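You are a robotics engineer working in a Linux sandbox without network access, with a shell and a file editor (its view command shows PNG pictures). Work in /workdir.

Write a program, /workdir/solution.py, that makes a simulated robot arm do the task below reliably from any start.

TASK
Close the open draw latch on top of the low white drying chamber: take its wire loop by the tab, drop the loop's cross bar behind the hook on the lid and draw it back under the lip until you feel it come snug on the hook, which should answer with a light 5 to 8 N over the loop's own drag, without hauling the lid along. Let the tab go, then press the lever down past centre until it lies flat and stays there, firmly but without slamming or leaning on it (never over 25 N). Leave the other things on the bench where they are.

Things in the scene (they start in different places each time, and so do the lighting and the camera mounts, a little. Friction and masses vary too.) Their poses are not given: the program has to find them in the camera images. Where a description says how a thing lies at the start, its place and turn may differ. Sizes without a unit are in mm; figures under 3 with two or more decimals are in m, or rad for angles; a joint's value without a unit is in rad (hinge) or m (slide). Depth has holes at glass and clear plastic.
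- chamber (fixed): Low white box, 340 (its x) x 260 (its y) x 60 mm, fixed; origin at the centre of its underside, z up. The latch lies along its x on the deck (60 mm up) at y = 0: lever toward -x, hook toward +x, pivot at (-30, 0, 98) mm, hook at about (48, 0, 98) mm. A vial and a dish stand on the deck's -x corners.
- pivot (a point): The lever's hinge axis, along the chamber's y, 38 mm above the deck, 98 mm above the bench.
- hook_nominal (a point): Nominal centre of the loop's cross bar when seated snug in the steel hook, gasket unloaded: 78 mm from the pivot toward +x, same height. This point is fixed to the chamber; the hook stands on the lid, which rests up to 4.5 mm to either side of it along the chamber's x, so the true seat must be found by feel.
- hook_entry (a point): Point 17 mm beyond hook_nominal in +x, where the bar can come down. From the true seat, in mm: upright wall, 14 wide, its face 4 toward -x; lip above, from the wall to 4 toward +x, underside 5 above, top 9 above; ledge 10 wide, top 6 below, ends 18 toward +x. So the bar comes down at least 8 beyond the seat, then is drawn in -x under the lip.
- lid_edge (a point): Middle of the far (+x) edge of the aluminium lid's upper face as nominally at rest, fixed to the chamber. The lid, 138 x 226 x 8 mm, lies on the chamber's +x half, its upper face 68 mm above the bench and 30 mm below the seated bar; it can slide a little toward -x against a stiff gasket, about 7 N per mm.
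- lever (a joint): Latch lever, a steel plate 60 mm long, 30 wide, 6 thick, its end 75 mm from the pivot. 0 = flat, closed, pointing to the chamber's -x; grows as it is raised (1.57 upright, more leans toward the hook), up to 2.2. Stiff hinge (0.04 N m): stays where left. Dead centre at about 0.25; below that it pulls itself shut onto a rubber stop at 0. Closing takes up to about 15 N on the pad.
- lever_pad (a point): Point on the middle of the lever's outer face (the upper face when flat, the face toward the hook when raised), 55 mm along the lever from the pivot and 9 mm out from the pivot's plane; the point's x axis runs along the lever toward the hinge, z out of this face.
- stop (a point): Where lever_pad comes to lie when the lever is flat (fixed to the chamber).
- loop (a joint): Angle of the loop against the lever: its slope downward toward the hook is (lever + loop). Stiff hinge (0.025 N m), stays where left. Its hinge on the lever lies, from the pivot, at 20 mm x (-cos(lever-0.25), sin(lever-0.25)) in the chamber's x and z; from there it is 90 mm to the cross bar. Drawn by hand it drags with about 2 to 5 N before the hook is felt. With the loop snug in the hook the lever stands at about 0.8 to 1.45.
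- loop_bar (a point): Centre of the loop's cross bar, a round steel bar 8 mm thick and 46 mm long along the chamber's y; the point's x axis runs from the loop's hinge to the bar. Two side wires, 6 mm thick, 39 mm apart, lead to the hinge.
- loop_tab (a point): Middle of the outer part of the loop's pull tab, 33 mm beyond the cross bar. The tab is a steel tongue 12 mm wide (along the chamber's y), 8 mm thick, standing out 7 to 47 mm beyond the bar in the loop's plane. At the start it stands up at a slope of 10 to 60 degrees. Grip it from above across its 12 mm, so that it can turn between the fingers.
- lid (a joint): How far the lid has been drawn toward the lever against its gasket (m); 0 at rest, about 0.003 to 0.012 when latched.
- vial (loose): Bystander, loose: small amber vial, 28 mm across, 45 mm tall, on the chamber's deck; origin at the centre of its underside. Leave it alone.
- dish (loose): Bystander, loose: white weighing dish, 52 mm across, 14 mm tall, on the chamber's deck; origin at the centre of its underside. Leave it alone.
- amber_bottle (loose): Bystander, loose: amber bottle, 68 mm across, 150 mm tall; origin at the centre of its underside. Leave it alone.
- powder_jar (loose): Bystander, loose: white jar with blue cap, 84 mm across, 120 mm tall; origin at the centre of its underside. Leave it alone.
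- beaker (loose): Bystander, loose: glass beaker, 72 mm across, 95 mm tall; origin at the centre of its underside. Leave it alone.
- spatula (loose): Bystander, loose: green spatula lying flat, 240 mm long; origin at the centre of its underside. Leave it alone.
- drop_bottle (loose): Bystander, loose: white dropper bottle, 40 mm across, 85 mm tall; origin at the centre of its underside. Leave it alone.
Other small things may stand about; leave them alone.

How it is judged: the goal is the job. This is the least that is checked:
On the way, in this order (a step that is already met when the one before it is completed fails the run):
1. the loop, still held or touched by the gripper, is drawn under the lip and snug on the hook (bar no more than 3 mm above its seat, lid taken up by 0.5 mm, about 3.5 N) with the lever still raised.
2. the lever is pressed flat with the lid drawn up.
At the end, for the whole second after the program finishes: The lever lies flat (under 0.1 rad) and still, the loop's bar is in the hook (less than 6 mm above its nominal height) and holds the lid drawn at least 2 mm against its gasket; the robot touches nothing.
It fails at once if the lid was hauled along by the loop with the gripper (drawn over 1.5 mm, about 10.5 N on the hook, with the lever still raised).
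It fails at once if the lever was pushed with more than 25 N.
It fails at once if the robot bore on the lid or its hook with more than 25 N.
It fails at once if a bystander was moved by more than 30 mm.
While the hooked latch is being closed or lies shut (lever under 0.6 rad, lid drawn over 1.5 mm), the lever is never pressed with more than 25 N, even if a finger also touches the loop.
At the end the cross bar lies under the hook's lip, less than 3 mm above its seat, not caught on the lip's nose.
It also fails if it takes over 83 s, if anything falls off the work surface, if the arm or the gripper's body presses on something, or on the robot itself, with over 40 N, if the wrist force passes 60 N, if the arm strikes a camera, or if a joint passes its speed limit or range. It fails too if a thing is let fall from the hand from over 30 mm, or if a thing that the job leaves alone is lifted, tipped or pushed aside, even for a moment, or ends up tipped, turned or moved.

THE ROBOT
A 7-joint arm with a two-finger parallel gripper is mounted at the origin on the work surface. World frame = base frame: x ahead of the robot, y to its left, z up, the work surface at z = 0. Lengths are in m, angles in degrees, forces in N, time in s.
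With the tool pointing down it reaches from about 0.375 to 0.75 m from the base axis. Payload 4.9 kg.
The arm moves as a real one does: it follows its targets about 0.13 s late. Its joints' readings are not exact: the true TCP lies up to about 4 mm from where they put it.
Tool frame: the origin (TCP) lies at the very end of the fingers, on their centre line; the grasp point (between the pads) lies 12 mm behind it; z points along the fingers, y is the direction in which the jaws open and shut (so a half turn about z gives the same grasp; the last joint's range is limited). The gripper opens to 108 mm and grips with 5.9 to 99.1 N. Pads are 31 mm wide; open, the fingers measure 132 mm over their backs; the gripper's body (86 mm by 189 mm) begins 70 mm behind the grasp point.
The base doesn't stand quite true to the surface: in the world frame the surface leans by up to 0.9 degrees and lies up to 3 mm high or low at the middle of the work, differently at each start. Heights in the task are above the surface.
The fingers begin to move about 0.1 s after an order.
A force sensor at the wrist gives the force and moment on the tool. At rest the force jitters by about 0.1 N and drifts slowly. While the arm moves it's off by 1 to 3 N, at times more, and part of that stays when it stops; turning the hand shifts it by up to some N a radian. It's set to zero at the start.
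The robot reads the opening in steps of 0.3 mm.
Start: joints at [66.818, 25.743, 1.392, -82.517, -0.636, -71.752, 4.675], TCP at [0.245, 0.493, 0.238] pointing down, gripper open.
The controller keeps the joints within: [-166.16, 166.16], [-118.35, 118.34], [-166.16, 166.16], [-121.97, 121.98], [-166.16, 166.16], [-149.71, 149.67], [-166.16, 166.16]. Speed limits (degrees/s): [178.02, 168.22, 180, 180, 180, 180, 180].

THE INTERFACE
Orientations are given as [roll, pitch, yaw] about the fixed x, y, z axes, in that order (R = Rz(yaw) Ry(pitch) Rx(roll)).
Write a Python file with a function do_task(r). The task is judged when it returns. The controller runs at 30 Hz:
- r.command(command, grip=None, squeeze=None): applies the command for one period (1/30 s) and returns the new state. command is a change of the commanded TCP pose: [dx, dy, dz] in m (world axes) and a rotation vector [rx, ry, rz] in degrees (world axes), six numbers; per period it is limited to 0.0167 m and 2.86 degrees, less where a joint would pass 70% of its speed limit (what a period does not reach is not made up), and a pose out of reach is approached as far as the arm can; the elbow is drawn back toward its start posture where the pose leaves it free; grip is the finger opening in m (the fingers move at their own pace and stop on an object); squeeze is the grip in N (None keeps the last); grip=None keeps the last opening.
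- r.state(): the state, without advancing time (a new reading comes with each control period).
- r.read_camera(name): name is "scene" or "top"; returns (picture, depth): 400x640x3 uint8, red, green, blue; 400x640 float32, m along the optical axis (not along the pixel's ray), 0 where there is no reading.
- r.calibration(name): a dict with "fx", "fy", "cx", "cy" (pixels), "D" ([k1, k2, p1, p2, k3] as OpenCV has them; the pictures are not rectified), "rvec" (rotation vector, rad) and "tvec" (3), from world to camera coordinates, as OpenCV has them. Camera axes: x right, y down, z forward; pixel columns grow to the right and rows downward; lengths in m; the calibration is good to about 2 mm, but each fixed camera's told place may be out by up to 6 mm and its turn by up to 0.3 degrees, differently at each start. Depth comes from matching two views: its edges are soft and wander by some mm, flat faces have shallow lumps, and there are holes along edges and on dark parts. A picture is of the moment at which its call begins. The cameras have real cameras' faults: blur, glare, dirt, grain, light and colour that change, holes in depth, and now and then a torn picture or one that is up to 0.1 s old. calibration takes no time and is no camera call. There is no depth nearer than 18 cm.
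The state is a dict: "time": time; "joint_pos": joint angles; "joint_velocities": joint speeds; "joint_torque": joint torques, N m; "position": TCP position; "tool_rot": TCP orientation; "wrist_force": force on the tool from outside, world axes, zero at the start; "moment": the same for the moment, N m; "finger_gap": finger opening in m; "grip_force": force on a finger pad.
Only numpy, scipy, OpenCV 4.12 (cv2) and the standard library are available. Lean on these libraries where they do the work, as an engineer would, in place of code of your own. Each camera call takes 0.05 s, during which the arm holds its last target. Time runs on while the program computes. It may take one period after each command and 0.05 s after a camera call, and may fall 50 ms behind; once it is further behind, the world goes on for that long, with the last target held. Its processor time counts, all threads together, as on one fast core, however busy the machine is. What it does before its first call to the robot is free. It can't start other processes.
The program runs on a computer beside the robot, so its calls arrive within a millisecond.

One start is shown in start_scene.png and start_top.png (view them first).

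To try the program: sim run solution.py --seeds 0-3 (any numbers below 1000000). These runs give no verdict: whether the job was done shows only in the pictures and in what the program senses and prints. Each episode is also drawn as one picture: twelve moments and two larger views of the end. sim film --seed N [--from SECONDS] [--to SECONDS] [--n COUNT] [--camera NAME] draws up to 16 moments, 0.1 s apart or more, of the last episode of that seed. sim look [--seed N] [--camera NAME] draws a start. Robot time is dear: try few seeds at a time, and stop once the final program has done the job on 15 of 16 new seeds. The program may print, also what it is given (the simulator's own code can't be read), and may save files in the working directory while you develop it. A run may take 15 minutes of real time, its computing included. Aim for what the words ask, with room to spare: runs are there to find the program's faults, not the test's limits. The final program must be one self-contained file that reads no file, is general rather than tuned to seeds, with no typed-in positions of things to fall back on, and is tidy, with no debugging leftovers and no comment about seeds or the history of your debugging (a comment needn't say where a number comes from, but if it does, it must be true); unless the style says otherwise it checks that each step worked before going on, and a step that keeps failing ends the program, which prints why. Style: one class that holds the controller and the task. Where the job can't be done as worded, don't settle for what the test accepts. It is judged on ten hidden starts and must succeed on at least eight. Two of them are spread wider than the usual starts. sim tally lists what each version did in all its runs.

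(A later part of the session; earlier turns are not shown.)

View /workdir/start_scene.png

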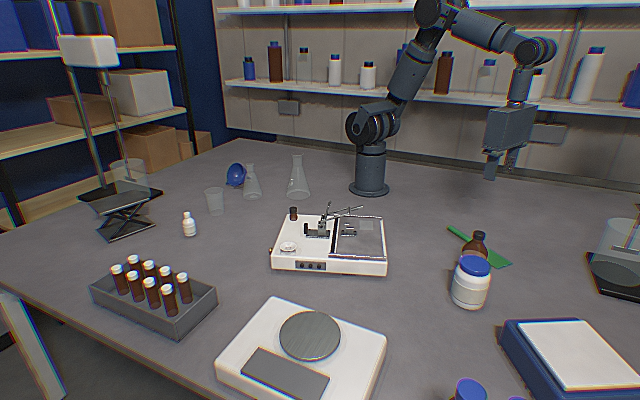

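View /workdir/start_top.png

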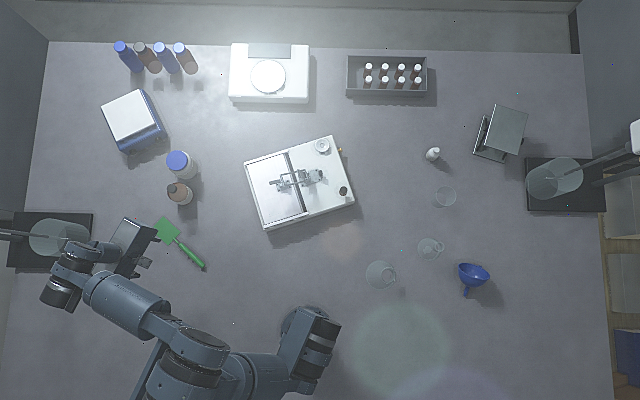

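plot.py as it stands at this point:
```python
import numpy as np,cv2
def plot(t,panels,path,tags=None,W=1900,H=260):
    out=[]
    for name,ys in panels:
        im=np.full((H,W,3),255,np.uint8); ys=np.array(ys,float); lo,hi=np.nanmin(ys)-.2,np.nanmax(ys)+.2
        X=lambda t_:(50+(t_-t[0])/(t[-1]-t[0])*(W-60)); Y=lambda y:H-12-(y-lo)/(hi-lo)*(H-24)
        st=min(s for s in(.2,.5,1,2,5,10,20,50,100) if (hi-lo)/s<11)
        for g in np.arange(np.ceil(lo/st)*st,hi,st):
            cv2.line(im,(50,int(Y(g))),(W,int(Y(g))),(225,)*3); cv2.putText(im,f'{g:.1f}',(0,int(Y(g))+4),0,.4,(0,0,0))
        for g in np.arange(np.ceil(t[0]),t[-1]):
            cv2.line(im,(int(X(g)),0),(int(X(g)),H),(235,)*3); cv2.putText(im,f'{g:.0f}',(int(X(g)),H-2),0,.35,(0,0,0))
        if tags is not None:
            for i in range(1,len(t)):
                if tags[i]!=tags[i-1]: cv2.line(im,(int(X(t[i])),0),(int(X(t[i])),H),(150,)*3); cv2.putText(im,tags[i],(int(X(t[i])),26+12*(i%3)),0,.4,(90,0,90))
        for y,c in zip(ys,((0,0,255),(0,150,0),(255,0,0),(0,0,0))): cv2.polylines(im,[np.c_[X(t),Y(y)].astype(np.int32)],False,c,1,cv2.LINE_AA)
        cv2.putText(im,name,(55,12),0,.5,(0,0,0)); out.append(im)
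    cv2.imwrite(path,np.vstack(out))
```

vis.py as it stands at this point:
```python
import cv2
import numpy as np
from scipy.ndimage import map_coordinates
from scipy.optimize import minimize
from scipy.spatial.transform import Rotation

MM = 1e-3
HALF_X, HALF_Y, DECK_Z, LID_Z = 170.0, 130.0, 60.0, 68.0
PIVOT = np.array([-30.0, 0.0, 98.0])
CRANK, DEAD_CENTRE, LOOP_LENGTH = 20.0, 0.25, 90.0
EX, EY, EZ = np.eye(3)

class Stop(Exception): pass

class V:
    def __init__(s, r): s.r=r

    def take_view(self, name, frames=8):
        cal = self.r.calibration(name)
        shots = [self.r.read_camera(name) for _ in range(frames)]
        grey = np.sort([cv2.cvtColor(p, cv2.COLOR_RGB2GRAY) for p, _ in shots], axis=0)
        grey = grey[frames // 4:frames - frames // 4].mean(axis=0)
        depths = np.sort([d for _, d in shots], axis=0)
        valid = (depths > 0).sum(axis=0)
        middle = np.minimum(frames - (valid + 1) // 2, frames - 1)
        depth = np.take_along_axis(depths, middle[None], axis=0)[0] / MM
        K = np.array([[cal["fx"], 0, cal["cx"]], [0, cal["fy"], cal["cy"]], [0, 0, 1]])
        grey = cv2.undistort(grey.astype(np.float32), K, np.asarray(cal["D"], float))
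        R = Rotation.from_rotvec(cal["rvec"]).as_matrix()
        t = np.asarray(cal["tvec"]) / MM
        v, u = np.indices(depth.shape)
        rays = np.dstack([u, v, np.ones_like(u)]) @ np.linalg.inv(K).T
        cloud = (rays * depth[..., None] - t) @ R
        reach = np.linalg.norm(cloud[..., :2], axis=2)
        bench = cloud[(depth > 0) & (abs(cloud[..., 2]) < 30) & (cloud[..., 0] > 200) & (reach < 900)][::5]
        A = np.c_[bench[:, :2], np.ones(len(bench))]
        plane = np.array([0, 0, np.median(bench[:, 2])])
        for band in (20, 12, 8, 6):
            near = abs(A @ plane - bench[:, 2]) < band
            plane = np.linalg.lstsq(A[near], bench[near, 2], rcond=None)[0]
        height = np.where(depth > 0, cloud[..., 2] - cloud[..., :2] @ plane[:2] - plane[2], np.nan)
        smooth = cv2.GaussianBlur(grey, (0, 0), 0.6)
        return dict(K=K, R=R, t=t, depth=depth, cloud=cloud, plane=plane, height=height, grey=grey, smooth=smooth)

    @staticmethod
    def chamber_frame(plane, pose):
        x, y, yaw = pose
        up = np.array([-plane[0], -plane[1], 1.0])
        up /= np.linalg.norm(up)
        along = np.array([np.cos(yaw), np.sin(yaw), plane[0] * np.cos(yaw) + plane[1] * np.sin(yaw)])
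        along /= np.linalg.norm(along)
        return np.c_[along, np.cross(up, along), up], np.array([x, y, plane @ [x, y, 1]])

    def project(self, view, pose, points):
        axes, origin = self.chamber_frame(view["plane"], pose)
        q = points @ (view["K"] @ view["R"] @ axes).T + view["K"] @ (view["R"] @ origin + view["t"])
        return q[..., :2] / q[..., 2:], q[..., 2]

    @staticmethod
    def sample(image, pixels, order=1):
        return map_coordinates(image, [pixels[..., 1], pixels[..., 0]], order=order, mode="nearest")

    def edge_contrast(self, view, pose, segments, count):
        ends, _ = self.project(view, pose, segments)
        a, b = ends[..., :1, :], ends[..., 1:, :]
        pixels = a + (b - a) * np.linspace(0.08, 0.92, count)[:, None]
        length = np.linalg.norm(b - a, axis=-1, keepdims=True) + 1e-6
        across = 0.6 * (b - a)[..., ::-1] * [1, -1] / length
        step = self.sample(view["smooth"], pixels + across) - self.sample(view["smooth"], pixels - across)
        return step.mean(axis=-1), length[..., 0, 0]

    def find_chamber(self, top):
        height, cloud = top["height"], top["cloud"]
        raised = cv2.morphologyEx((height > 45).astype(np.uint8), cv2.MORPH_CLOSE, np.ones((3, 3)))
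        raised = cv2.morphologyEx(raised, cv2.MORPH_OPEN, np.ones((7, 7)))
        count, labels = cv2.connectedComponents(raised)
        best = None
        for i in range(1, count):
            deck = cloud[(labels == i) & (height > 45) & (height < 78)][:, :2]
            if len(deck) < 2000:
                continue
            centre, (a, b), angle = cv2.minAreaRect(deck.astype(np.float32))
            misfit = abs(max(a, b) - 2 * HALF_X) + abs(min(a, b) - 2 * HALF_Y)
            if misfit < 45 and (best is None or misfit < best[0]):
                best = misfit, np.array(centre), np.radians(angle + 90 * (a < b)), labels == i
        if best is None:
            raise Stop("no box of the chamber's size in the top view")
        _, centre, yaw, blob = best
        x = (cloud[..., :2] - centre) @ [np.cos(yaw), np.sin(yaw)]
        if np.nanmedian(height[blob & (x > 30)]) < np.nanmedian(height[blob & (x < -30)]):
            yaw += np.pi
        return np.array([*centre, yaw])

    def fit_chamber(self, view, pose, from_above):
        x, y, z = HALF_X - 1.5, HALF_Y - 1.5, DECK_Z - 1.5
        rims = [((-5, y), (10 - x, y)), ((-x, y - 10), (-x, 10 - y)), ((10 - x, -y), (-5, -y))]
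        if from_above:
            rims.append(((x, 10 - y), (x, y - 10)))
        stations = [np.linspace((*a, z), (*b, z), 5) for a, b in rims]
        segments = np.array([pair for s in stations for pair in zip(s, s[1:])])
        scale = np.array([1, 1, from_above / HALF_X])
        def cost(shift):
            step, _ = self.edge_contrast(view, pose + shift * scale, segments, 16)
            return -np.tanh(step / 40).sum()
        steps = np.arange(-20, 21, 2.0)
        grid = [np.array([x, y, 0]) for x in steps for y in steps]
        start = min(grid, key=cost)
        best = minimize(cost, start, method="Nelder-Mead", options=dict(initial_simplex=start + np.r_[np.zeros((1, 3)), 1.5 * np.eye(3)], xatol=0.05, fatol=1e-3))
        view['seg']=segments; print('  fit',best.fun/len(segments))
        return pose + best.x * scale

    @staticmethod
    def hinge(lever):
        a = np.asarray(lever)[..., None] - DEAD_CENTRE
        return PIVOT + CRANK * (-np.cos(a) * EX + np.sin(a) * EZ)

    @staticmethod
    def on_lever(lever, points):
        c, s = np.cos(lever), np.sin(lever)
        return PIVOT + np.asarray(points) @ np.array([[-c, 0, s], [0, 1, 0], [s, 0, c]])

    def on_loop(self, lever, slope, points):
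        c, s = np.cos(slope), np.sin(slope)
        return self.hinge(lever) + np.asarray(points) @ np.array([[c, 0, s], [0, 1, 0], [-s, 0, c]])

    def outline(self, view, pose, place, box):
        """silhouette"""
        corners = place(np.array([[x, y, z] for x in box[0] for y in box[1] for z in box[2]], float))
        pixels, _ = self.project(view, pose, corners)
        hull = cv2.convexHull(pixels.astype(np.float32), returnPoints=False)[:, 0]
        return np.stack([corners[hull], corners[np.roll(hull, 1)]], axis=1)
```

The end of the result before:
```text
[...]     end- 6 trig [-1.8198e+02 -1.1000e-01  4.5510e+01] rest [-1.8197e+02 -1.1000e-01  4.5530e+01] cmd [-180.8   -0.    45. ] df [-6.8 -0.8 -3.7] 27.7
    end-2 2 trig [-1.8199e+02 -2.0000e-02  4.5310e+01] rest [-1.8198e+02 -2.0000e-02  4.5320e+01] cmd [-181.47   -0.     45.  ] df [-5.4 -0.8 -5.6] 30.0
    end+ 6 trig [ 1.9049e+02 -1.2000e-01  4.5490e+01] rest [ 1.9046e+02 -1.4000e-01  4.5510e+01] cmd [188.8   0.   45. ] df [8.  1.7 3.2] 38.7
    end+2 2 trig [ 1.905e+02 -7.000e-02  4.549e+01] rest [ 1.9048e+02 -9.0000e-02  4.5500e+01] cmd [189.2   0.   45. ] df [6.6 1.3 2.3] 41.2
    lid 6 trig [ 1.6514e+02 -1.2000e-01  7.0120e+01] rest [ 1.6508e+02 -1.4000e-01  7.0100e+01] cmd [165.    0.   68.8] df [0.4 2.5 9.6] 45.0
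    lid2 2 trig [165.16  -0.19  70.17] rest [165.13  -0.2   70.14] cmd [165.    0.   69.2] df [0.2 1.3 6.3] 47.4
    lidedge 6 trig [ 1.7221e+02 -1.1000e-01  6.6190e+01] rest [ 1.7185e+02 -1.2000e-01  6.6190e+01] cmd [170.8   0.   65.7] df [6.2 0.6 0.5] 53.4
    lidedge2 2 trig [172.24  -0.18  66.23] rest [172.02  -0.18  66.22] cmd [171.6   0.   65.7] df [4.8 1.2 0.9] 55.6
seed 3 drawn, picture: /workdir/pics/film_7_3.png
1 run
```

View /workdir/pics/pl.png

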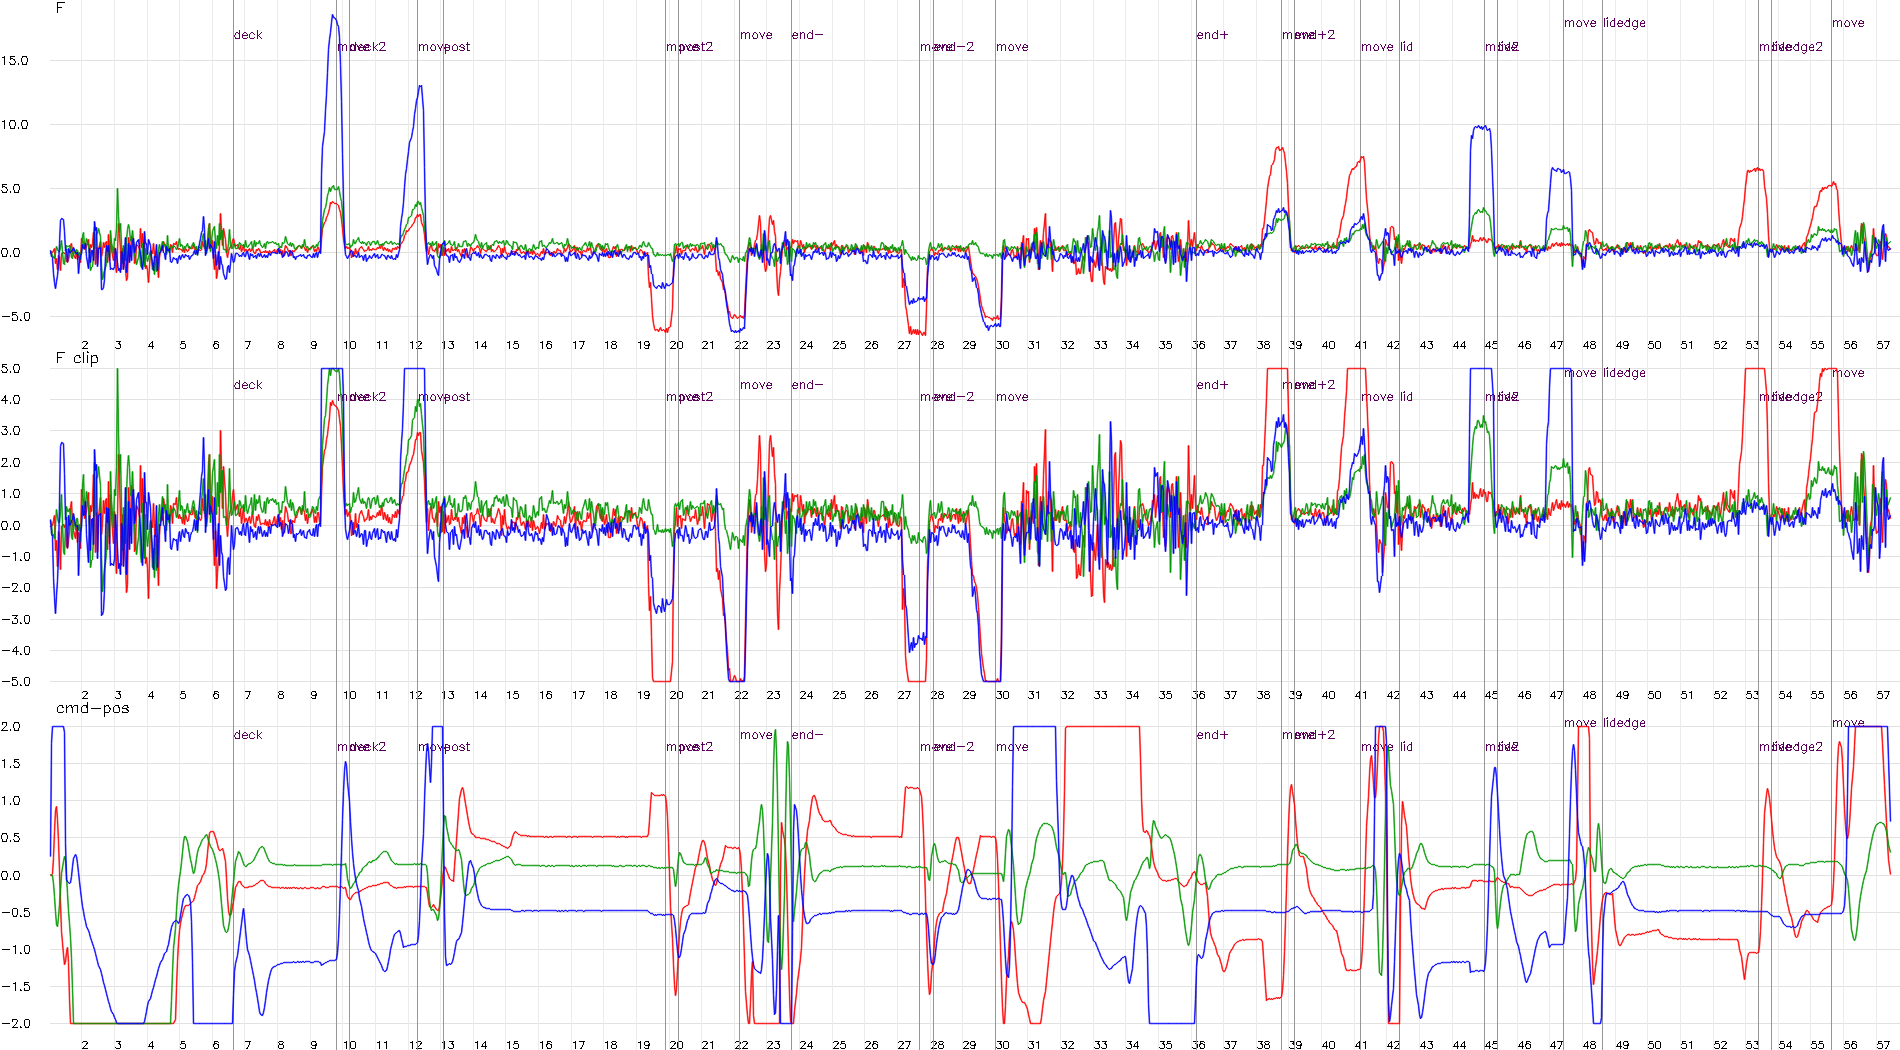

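```bash
cd /workdir; cat > solution.py <<'E'
"""Close the draw latch on the drying chamber.

The cameras find the chamber and the angles of lever and loop. Two light touches, on the
deck and on the lever's stop, tie the chamber to the arm's own readings. Hooking the loop
and pressing the lever are then guided by the wrist force.

Lengths are in mm, angles in rad and forces in N, in the chamber's frame unless said otherwise.
"""
import cv2
import numpy as np
from scipy.ndimage import map_coordinates
from scipy.optimize import brentq, minimize
from scipy.spatial.transform import Rotation

MM = 1e-3
DT = 1 / 30
EX, EY, EZ = np.eye(3)

# Chamber and latch.
HALF_X, HALF_Y, DECK_Z = 170.0, 130.0, 60.0
PIVOT = np.array([-30.0, 0.0, 98.0])
SEAT_X, SEAT_Z, SEAT_SPREAD = 48.0, 98.0, 4.5
LEDGE_REST = -2.0               # height over the seat of a bar that lies on the ledge
STOP_FACE_X = -87.7             # the -x face of the rubber stop, measured by touch
CRANK, DEAD_CENTRE, LEVER_MAX = 20.0, 0.25, 2.2
LEVER_FACE = 9.0
LOOP_LENGTH, TAB_WIDTH = 90.0, 12.0

# Moving parts as boxes: (along, across, out of plane), from the part's own hinge.
LEVER_BOXES = [((30, 75), (-15, 15), (3, 9))]
LOOP_BOXES = [((97, 137), (-6, 6), (-4, 4)), ((87, 93), (-23, 23), (-3, 3)),
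              ((10, 88), (17, 22), (-2.5, 2.5)), ((10, 88), (-22, -17), (-2.5, 2.5))]

# Hand.
FINGER_HALF = 16.0
GRASP_DEPTH = 12.0
TAB_OPENING = 40.0
TAB_SQUEEZE = 20.0

# Plan.
TRAVEL_Z = 280.0
GRIP_RADIUS = LOOP_LENGTH + 34.0
ENTRY, LANDING = 15.0, 12.5     # bar beyond the nominal seat: passing the lip, meeting the ledge
SNUG_FORCE = 6.2
PRESS_RADIUS = 60.0
PRESS_LIMIT = 21.0
TRIES = 3


class StepFailed(Exception):
    """A step did not work; the message says why."""


class LatchCloser:
    """Perception, arm control and the steps of the task."""

    def __init__(self, robot):
        self.r = robot
        self.state = robot.state()
        self.axes, self.origin = np.eye(3), np.zeros(3)     # chamber frame in the world
        self.target = self.state["position"] / MM           # commanded TCP, world frame
        self.force_zero = np.zeros(3)
        self.poses = {}                                     # chamber (x, y, yaw) per camera
        self.bar_offset = np.zeros(3)                       # felt correction to the grip model

    # ------------------------------------------------------------------ latch geometry

    @staticmethod
    def hinge(lever):
        a = lever - DEAD_CENTRE
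        return PIVOT + CRANK * np.array([-np.cos(a), 0, np.sin(a)])

    @staticmethod
    def on_lever(lever, points):
        c, s = np.cos(lever), np.sin(lever)
        return PIVOT + np.asarray(points) @ np.array([[-c, 0, s], [0, 1, 0], [s, 0, c]])

    def on_loop(self, lever, slope, points):
        """Loop coordinates to chamber coordinates; the slope is positive upward."""
        c, s = np.cos(slope), np.sin(slope)
        return self.hinge(lever) + np.asarray(points) @ np.array([[c, 0, s], [0, 1, 0], [-s, 0, c]])

    def angles_for_bar(self, beyond, above):
        """Lever angle and loop slope that put the bar so far from the nominal seat."""
        bar = np.array([SEAT_X + beyond, 0, SEAT_Z + above])

        def slack(lever):
            return np.linalg.norm(bar - self.hinge(lever)) - LOOP_LENGTH

        low, high = 0.5, LEVER_MAX
        lever = high if slack(high) > 0 else low if slack(low) < 0 else brentq(slack, low, high)
        x, _, z = bar - self.hinge(lever)
        return lever, np.arctan2(z, x)

    def tcp_on_tab(self, lever, slope):
        return self.on_loop(lever, slope, GRIP_RADIUS * EX) - GRASP_DEPTH * EZ

    def tcp_for_bar(self, beyond, above):
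        return self.tcp_on_tab(*self.angles_for_bar(beyond, above))

    def tcp_on_lever(self, lever, radius):
        """TCP that puts the fingertips' leading edge on the lever's outer face."""
        return self.on_lever(lever, [radius, 0, LEVER_FACE]) + FINGER_HALF * EX

    # ------------------------------------------------------------------ perception

    def take_view(self, name, frames=8):
        """Merge several frames, and measure heights from the bench as this camera sees it."""
        cal = self.r.calibration(name)
        shots = [self.r.read_camera(name) for _ in range(frames)]
        greys = np.sort([cv2.cvtColor(picture, cv2.COLOR_RGB2GRAY) for picture, _ in shots], axis=0)
        grey = greys[frames // 4:frames - frames // 4].mean(axis=0)
        depths = np.sort([depth for _, depth in shots], axis=0)
        median_of_valid = np.minimum(frames - ((depths > 0).sum(axis=0) + 1) // 2, frames - 1)
        depth = np.take_along_axis(depths, median_of_valid[None], axis=0)[0] / MM

        K = np.array([[cal["fx"], 0, cal["cx"]], [0, cal["fy"], cal["cy"]], [0, 0, 1]])
        maps = cv2.initUndistortRectifyMap(K, cal["D"], None, K, depth.shape[::-1], cv2.CV_32FC1)
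        grey = cv2.GaussianBlur(cv2.remap(grey, *maps, cv2.INTER_LINEAR), (0, 0), 0.6)
        depth = cv2.remap(depth, *maps, cv2.INTER_NEAREST)
        R, t = Rotation.from_rotvec(cal["rvec"]).as_matrix(), np.asarray(cal["tvec"]) / MM
        v, u = np.indices(depth.shape)
        rays = np.dstack([u, v, np.ones_like(u)]) @ np.linalg.inv(K).T
        cloud = (rays * depth[..., None] - t) @ R

        x, y, z = np.moveaxis(cloud, 2, 0)
        bench = cloud[(depth > 0) & (abs(z) < 30) & (x > 200) & (np.hypot(x, y) < 900)][::5]
        if len(bench) < 500:
            raise StepFailed(f"the {name} camera does not show the bench")
        A = np.c_[bench[:, :2], np.ones(len(bench))]
        plane = np.array([0, 0, np.median(bench[:, 2])])
        for band in (20, 12, 8, 6):
            near = abs(A @ plane - bench[:, 2]) < band
            plane = np.linalg.lstsq(A[near], bench[near, 2], rcond=None)[0]
        height = np.where(depth > 0, z - cloud[..., :2] @ plane[:2] - plane[2], np.nan)
        return dict(K=K, R=R, t=t, grey=grey, depth=depth, cloud=cloud, plane=plane, height=height)

    @staticmethod
    def chamber_frame(plane, pose):
        """Axes and origin of a chamber that stands at (x, y, yaw) on the bench plane."""
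        x, y, yaw = pose
        heading = np.array([np.cos(yaw), np.sin(yaw)])
        along, up = np.array([*heading, plane[:2] @ heading]), np.array([*-plane[:2], 1])
        axes = np.c_[along, np.cross(up, along), up]
        return axes / np.linalg.norm(axes, axis=0), np.array([x, y, plane @ [x, y, 1]])

    def projection(self, view, pose):
        """Function from chamber points to their pixels and depths."""
        axes, origin = self.chamber_frame(view["plane"], pose)
        matrix, shift = view["K"] @ view["R"] @ axes, view["K"] @ (view["R"] @ origin + view["t"])

        def project(points):
            q = points @ matrix.T + shift
            return q[..., :2] / q[..., 2:], q[..., 2]

        return project

    @staticmethod
    def sample(image, pixels, order=1):
        return map_coordinates(image, [pixels[..., 1], pixels[..., 0]], order=order, mode="nearest")

    def edge_contrast(self, grey, segments):
        """Brightness step across each pixel segment, from -1 to 1, and the segments' lengths."""
        start, run = segments[:, :1], segments[:, 1:] - segments[:, :1]
        pixels = start + run * np.linspace(0.08, 0.92, 12)[:, None]
        length = np.linalg.norm(run, axis=2, keepdims=True) + 1e-6
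        across = 0.6 * run[..., ::-1] * [1, -1] / length
        step = self.sample(grey, pixels + across) - self.sample(grey, pixels - across)
        return np.tanh(step.mean(axis=1) / 40), length.ravel()

    @staticmethod
    def find_chamber(top):
        """Rough pose of the raised rectangle of the chamber's size; its lid half is the higher."""
        height, xy = top["height"], top["cloud"][..., :2]
        raised = cv2.morphologyEx((height > 45).astype(np.uint8), cv2.MORPH_CLOSE, np.ones((3, 3)))
        count, labels = cv2.connectedComponents(cv2.morphologyEx(raised, cv2.MORPH_OPEN, np.ones((7, 7))))
        deck_high = (height > 45) & (height < 78)
        boxes = []
        for label in range(1, count):
            deck = (labels == label) & deck_high
            if deck.sum() > 2000:
                centre, (a, b), angle = cv2.minAreaRect(xy[deck].astype(np.float32))
                misfit = abs(max(a, b) - 2 * HALF_X) + abs(min(a, b) - 2 * HALF_Y)
                boxes.append((misfit, centre, np.radians(angle + 90 * (a < b)), deck))
        boxes.sort(key=lambda box: box[0])
        if not boxes or boxes[0][0] > 45:
            raise StepFailed("no box of the chamber's size in the top view")
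        _, centre, yaw, deck = boxes[0]
        along = (xy - centre) @ [np.cos(yaw), np.sin(yaw)]
        if np.median(height[deck & (along > 30)]) < np.median(height[deck & (along < -30)]):
            yaw += np.pi
        return np.array([*centre, yaw])

    def fit_chamber(self, view, pose, from_above):
        """Lay the rim of the white deck on the picture's edges. Only the top view sets the yaw."""
        x, y, z = HALF_X - 1.5, HALF_Y - 1.5, DECK_Z - 1.5      # the rim is rounded
        rims = [((-5, y), (10 - x, y)), ((-x, y - 10), (-x, 10 - y)), ((10 - x, -y), (-5, -y))]
        if from_above:
            rims.append(((x, 10 - y), (x, y - 10)))
        stations = [np.linspace((*a, z), (*b, z), 5) for a, b in rims]
        segments = np.array([pair for row in stations for pair in zip(row, row[1:])])
        scale = np.array([1, 1, from_above / HALF_X])

        def cost(shift):
            pixels, _ = self.projection(view, pose + shift * scale)(segments)
            return -self.edge_contrast(view["grey"], pixels)[0].mean()

        steps = np.arange(-22, 23, 2.0)
        start = min((np.array([dx, dy, 0]) for dx in steps for dy in steps), key=cost)
        simplex = start + 1.5 * np.eye(4, 3)
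        best = minimize(cost, start, method="Nelder-Mead", options=dict(initial_simplex=simplex, xatol=0.05))
        if -best.fun < 0.2:
            raise StepFailed("the chamber's rim does not show in the picture")
        return pose + best.x * scale

    def fit_latch(self, views):
        """Lever angle and loop slope: searched in depth, then refined with the parts' outlines."""
        cameras = [(view, self.projection(view, self.poses[name])) for name, view in views.items()]

        def grid(*axes):
            return np.stack(np.meshgrid(*axes), axis=-1).reshape(-1, 3).astype(float)

        lever_points = grid(np.linspace(30, 73, 8), np.linspace(-12, 12, 4), 6)
        loop_points = np.r_[grid(np.linspace(98, 135, 14), (-4, 0, 4), 0),
                            grid(90, np.linspace(-20, 20, 12), 0),
                            grid(np.linspace(30, 85, 10), (-19.5, 19.5), 0)]
        lever_corners, loop_corners = ([grid(*box) for box in boxes] for boxes in (LEVER_BOXES, LOOP_BOXES))

        def depth_match(points):
            total = 0
            for view, project in cameras:
                pixels, expected = project(points)
                seen = self.sample(view["depth"], pixels, order=0)
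                total += np.where(seen > 0, np.exp(-((seen - expected) / 20) ** 2), 0.3).mean()
            return total / len(cameras)

        def outline_match(boxes):
            total = 0
            for view, project in cameras:
                hulls = [cv2.convexHull(project(box)[0].astype(np.float32))[:, 0] for box in boxes]
                segments = np.concatenate([np.stack([h, np.roll(h, 1, axis=0)], axis=1) for h in hulls])
                contrast, length = self.edge_contrast(view["grey"], segments)
                total += np.average(abs(contrast), weights=length)
            return total / len(cameras)

        def search(levers, slopes, with_outline):
            def part(place, points, corners):
                score = depth_match(place(points))
                return score + 1.5 * outline_match(place(np.array(corners))) if with_outline else score

            found = []
            for lever in levers:
                base = part(lambda p: self.on_lever(lever, p), lever_points, lever_corners)
                found += [(base + part(lambda p: self.on_loop(lever, slope, p), loop_points, loop_corners),
                           lever, slope) for slope in slopes]
            return max(found)

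        score, lever, slope = search(np.arange(0, 2.21, 0.08), np.radians(np.arange(-14, 76, 2.5)), False)
        if score < 0.7:
            raise StepFailed("the latch does not show in depth")
        levers = np.clip(lever + np.linspace(-0.12, 0.12, 11), 0, LEVER_MAX)
        return search(levers, slope + np.radians(np.linspace(-4, 4, 13)), True)[1:]

    def take_views(self):
        return {name: self.take_view(name) for name in ("top", "scene")}

    # ------------------------------------------------------------------ arm control

    @property
    def position(self):
        return (self.state["position"] / MM - self.origin) @ self.axes

    @property
    def commanded(self):
        return (self.target - self.origin) @ self.axes

    @property
    def force(self):
        return (self.state["wrist_force"] - self.force_zero) @ self.axes

    @property
    def gap(self):
        return self.state["finger_gap"] / MM

    def step(self, goal, turn=(0, 0, 0), opening=None, squeeze=None):
        """One control period toward a point of the chamber's frame."""
        shift = self.axes @ goal + self.origin - self.target
        self.target = self.target + shift
        grip = None if opening is None else opening * MM
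        self.state = self.r.command([*shift * MM, *turn], grip, squeeze)

    def hold(self, seconds, **grip):
        for _ in range(round(seconds / DT)):
            self.step(self.commanded, **grip)

    def zero_force(self):
        """Take the sensor's offset; the hand must be free."""
        self.hold(0.25)
        readings = []
        for _ in range(8):
            self.hold(DT)
            readings.append(self.state["wrist_force"])
        self.force_zero = np.mean(readings, axis=0)

    @staticmethod
    def ramp(seconds):
        """Minimum-jerk progress from 0 to 1, one value per period."""
        u = np.linspace(0, 1, int(max(seconds, 0.4) / DT) + 1)[1:]
        return u ** 3 * (10 - 15 * u + 6 * u ** 2)

    def move(self, goal, speed=140.0, turn=(0, 0, 0), limit=15.0, **grip):
        """Straight move through free space; turn is a world rotation vector in degrees."""
        start, turn, done = self.commanded, np.asarray(turn, float), 0.0
        seconds = max(np.linalg.norm(goal - start) / speed, np.linalg.norm(turn) / 35)
        blocked = 0
        for u in self.ramp(seconds + 0.15):
            self.step(start + (goal - start) * u, turn * (u - done), **grip)
            done = u
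            blocked = blocked + 1 if np.linalg.norm(self.force) > limit else 0
            if blocked > 1:
                raise StepFailed("the hand met something on its way")

    def rise(self, z):
        self.move(np.array([*self.commanded[:2], max(z, self.commanded[2])]), limit=np.inf)

    def touch(self, direction, reach, what):
        """Creep until something answers, back off, and return the TCP at the contact."""
        self.zero_force()
        start = self.commanded
        for distance in np.arange(0, reach, 5.0 * DT):
            self.step(start + distance * direction)
            if distance > 1.5 and -self.force @ direction > 2.5:
                contact = self.position
                self.step(self.commanded - 1.5 * direction)
                self.move(self.commanded - 3 * direction, limit=np.inf)
                return contact
        raise StepFailed(f"did not feel {what}")

    @staticmethod
    def give(force, slack, gain=0.3):
        """Distance by which to yield in one period to the part of a force beyond the slack."""
        return np.clip(gain * (force - np.clip(force, -slack, slack)), -6, 6) * DT

    def step_holding_tab(self, goal):
        """Step with the tab in hand, letting the latch's plane correct the frame sideways."""
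        self.origin = self.origin + self.axes @ EY * self.give(self.force[1], 0.7)
        self.step(goal + self.bar_offset)
        if self.gap < TAB_WIDTH - 3:
            raise StepFailed("the tab slipped out of the fingers")
        if np.linalg.norm(self.force) > 22:
            raise StepFailed("the loop jammed")

    # ------------------------------------------------------------------ steps of the task

    def locate(self):
        views = self.take_views()
        top = self.fit_chamber(views["top"], self.find_chamber(views["top"]), True)
        self.poses = dict(top=top, scene=self.fit_chamber(views["scene"], top, False))
        angles = self.fit_latch(views)
        plane = np.mean([view["plane"] for view in views.values()], axis=0)
        self.axes, self.origin = self.chamber_frame(plane, np.mean(list(self.poses.values()), axis=0))
        return angles

    def approach(self):
        """Bring the shut hand over the chamber, its jaws across the latch."""
        self.home = self.commanded
        self.move(np.array([*self.commanded[:2], TRAVEL_Z]), opening=0, squeeze=TAB_SQUEEZE)
        flip = 1 if self.axes[:2, 0] @ self.origin[:2] >= 0 else -1
        wanted = Rotation.from_matrix(self.axes @ np.diag([flip, -flip, -1]))
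        now = Rotation.from_euler("xyz", self.state["tool_rot"], degrees=True)
        self.move(TRAVEL_Z * EZ, 220, (wanted * now.inv()).as_rotvec(degrees=True))

    def register(self):
        """Correct the frame's height on the deck and its place along the latch on the stop."""
        x = STOP_FACE_X - FINGER_HALF - 15
        self.move(np.array([x, 0, TRAVEL_Z]), 180)
        self.move(np.array([x, 0, DECK_Z + 14]))
        contact = self.touch(-EZ, 28, "the deck")
        self.origin = self.origin + self.axes @ EZ * (contact[2] - DECK_Z)
        self.move(np.array([x + 2, 0, DECK_Z + 24]))
        contact = self.touch(EX, 27, "the lever's stop")
        self.origin = self.origin + self.axes @ EX * (contact[0] + FINGER_HALF - STOP_FACE_X)
        self.move(np.array([x, 0, DECK_Z + 40]))

    def grip_tab(self, lever, slope):
        """Close lightly on the tab, centre the hand on it, then squeeze."""
        grip = self.tcp_on_tab(lever, slope)
        clear = max(grip[2] + 50, 200)
        self.rise(clear)
        self.move(np.array([grip[0], 0, clear]), opening=TAB_OPENING)
        self.move(grip, 70)
        self.zero_force()
        self.bar_offset = np.zeros(3)
        centred = 0
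        for _ in range(round(5 / DT)):
            pinched = self.gap < TAB_WIDTH + 1
            self.origin = self.origin + self.axes @ EY * self.give(self.force[1], 0.5, 0.3 if pinched else 1.2)
            self.step(grip, opening=0, squeeze=6)
            centred = centred + 1 if pinched and abs(self.force[1]) < 1.5 else 0
            if centred > 6:
                break
        self.hold(0.3, squeeze=TAB_SQUEEZE)
        if abs(self.gap - TAB_WIDTH) > 2:
            raise StepFailed(f"the fingers closed to {self.gap:.1f} mm, not on the tab")

    def swing_down(self, lever, slope):
        """Draw the loop out and swing it down until the bar hangs just above and behind the lip."""
        start, end = np.array([lever, slope]), np.array(self.angles_for_bar(ENTRY, 18))
        for u in self.ramp(1.2 + 2.2 * abs(end[1] - slope)):
            self.step_holding_tab(self.tcp_on_tab(*start + (end - start) * u))

    def land_on_ledge(self):
        """Lower the bar behind the lip until the ledge carries it, which gives the bar's height."""
        for _ in range(TRIES):
            above, forces = 18.0, []
            while above > LEDGE_REST - 5:
                above -= (8.0 if above > 4 else 3.0) * DT
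                beyond = np.interp(above, (-1, 3), (LANDING, ENTRY))
                self.step_holding_tab(self.tcp_for_bar(beyond, above))
                forces.append(self.force[2])
                if len(forces) > 12 and forces[-1] - np.median(forces[4:]) > 3:
                    break
            else:
                above = None
            if above is not None and above < 4:
                self.bar_offset[2] = self.position[2] - self.tcp_for_bar(beyond, LEDGE_REST)[2]
                return beyond
            start = self.commanded - self.bar_offset
            for u in self.ramp(1.0):
                self.step_holding_tab(start + (self.tcp_for_bar(ENTRY, 18) - start) * u)
            self.bar_offset[0] += -3 if above is None else 3
        raise StepFailed("the bar did not come down on the hook's ledge")

    def draw_snug(self, beyond):
        """Draw the bar under the lip until the hook answers; return where that was."""
        above, speed, drags, contact, pull, settled = LEDGE_REST, 0.0, [], None, 0.0, 0
        for _ in range(round(16 / DT)):
            lever, slope = self.angles_for_bar(beyond, above)
            along = np.array([np.cos(slope), 0, np.sin(slope)])
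            leverage = np.sin(lever - DEAD_CENTRE + slope)      # the drag grows as this shrinks
            x = self.position[0]
            pull += 0.5 * (self.force @ along - pull)
            if contact is None:
                drags.append((x, pull * leverage))
                earlier = [d for at, d in drags if 0.8 < at - x < 4 and at < drags[0][0] - 2]
                drag = np.median(earlier) if len(earlier) > 5 else None
            excess = 0.0 if drag is None else pull - drag / leverage
            if contact is None and excess > 1.5:
                contact = x
            elif contact is not None and excess < 0.7:
                contact = None
            if contact is None:
                speed = min(speed + 10 * DT, 4.0 if beyond > SEAT_SPREAD + 3.5 else 2.0)
            else:
                speed = np.clip(0.2 * (SNUG_FORCE - excess), -1.0, 0.7)
            settled = settled + 1 if abs(excess - SNUG_FORCE) < 0.7 else 0
            self.dbg = (excess, beyond, above)
            if settled > 4:
                return beyond
            if beyond < -SEAT_SPREAD - 5:
                break
            beyond -= speed * DT
            above = min(above + 3 * DT, 0.0)
            self.bar_offset[2] += self.give(self.force @ np.cross(along, EY), 1.5)
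            self.step_holding_tab(self.tcp_for_bar(beyond, above))
        raise StepFailed("the loop did not come snug on the hook")

    def let_go(self):
        self.hold(0.5, opening=TAB_OPENING)
        self.rise(200)

    def press_lever(self, lever):
        """Push the lever along its arc with the shut fingertips, then onto its stop."""
        lever, radius = lever + 0.3, PRESS_RADIUS
        start = self.tcp_on_lever(lever, radius)
        self.move(np.array([start[0], 0, self.commanded[2]]), opening=0)
        self.move(start, 70)
        self.zero_force()
        rate, peak = 0.0, 0.0
        while lever > -0.08:
            load = np.linalg.norm(self.force)
            peak = max(peak, load)
            if load > PRESS_LIMIT:
                raise StepFailed(f"the lever resists with {load:.0f} N")
            height = self.position[2] - PIVOT[2] - LEVER_FACE
            if height < 3 and self.force[2] > 4:
                return peak
            rate = min(rate + DT, np.interp(lever, (0.06, 0.3, 0.6), (0.05, 0.18, 0.3)))
            lever -= rate * DT
            outward = np.array([-np.cos(lever), 0, np.sin(lever)])
            radius = np.clip(radius + self.give(self.force @ outward, 1.5), PRESS_RADIUS - 6, PRESS_RADIUS + 6)
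            self.step(self.tcp_on_lever(lever, radius))
        raise StepFailed("did not feel the lever on its stop")

    def look_again(self):
        """Clear the cameras' view and measure the latch."""
        self.rise(TRAVEL_Z)
        self.move(np.array([*self.home[:2], TRAVEL_Z]), 220)
        return self.fit_latch(self.take_views())

    def run(self):
        lever, slope = self.locate()
        print('seen', lever, np.degrees(slope))
        self.approach()
        o = self.origin
        self.register()
        self.grip_tab(lever, slope)
        print('shift', (self.origin - o) @ self.axes, self.gap)
        self.swing_down(lever, slope)
        beyond = self.land_on_ledge()
        print('landed', beyond, self.bar_offset)
        beyond = self.draw_snug(beyond)
        print('snug', beyond, self.bar_offset, self.angles_for_bar(beyond, 0))
        self.let_go()
        print('peak', self.press_lever(self.angles_for_bar(beyond, 0)[0]), self.position)
        print('end', self.look_again())


def do_task(r):
    try:
        LatchCloser(r).run()
    except StepFailed as failure:
        print("Stopped:", failure)
E
cat > devtail.py <<'E'

import sys, pickle
_log=[]; _step=LatchCloser.step
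_names={'approach','register','grip_tab','swing_down','land_on_ledge','draw_snug','let_go','press_lever','look_again','press_once'}
def _lstep(self,*a,**k):
    _step(self,*a,**k); f=sys._getframe(1); tag='?'; loc={}
    while f:
        if f.f_code.co_name in _names: tag=f.f_code.co_name; loc=f.f_locals; break
        f=f.f_back
    _log.append((tag,self.state['time'],*self.commanded,*self.position,*self.force,self.gap,*[np.nan if loc.get(n) is None else float(loc.get(n)) for n in('excess','beyond','lever','radius')],*self.bar_offset,*(self.state['moment']@self.axes),self.state['grip_force']))
LatchCloser.step=_lstep
_do=do_task
def do_task(r):
    name='logs/%d.pkl'%(abs(r.calibration('top')['tvec'][0])*1e7%10000)
    try: _do(r)
    finally: pickle.dump(_log,open(name,'wb')); print(name)
E
cat > pl.py <<'E'
import pickle,sys,numpy as np;from plot import *
L=pickle.load(open(f'logs/{sys.argv[1]}.pkl','rb'))
sel=sys.argv[2].split(',') if len(sys.argv)>2 else ['grip_tab','swing_down','land_on_ledge','draw_snug','let_go','press_lever']
L=[l for l in L if l[0] in sel];tg=[l[0] for l in L];a=np.array([l[1:] for l in L])
plot(a[:,0],[('F xyz, excess',np.r_[a[:,7:10].T,np.nan_to_num(a[:,11:12].T)]),('cmd-pos',np.clip((a[:,1:4]-a[:,4:7]).T,-2,2)),('pos x',[a[:,4]]),('pos z',[a[:,6]]),('gap/grip',[np.clip(a[:,10],0,25),a[:,21]])],'pics/pl.png',tg,H=280)
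E
mkdir -p logs; cat > go.sh <<'E'
cat solution.py devtail.py > dev.py; sim run dev.py --seeds $1
E
sh go.sh 3
```

```text
seed 3: ran (40.69 s, 0.29 s of it while the program computed)
  peaks (forces smoothed over 0.04 s; joint_speed as a share of its limit): {'wrist_N': 15.79, 'joint_speed': 0.18}
  printed:
    seen 1.808 24.166666666666668
    shift [ 4.19560547 -0.70024323  1.82862635] 12.06
    landed 12.5 [0.         0.         1.85917766]
    Stopped: the loop did not come snug on the hook
    logs/873.pkl
seed 3 drawn, picture: /workdir/pics/film_8_3.png
1 run
```

```bash
cd /workdir; python3 pl.py 873
```

View /workdir/pics/pl.png

View /workdir/pics/film_8_3.png

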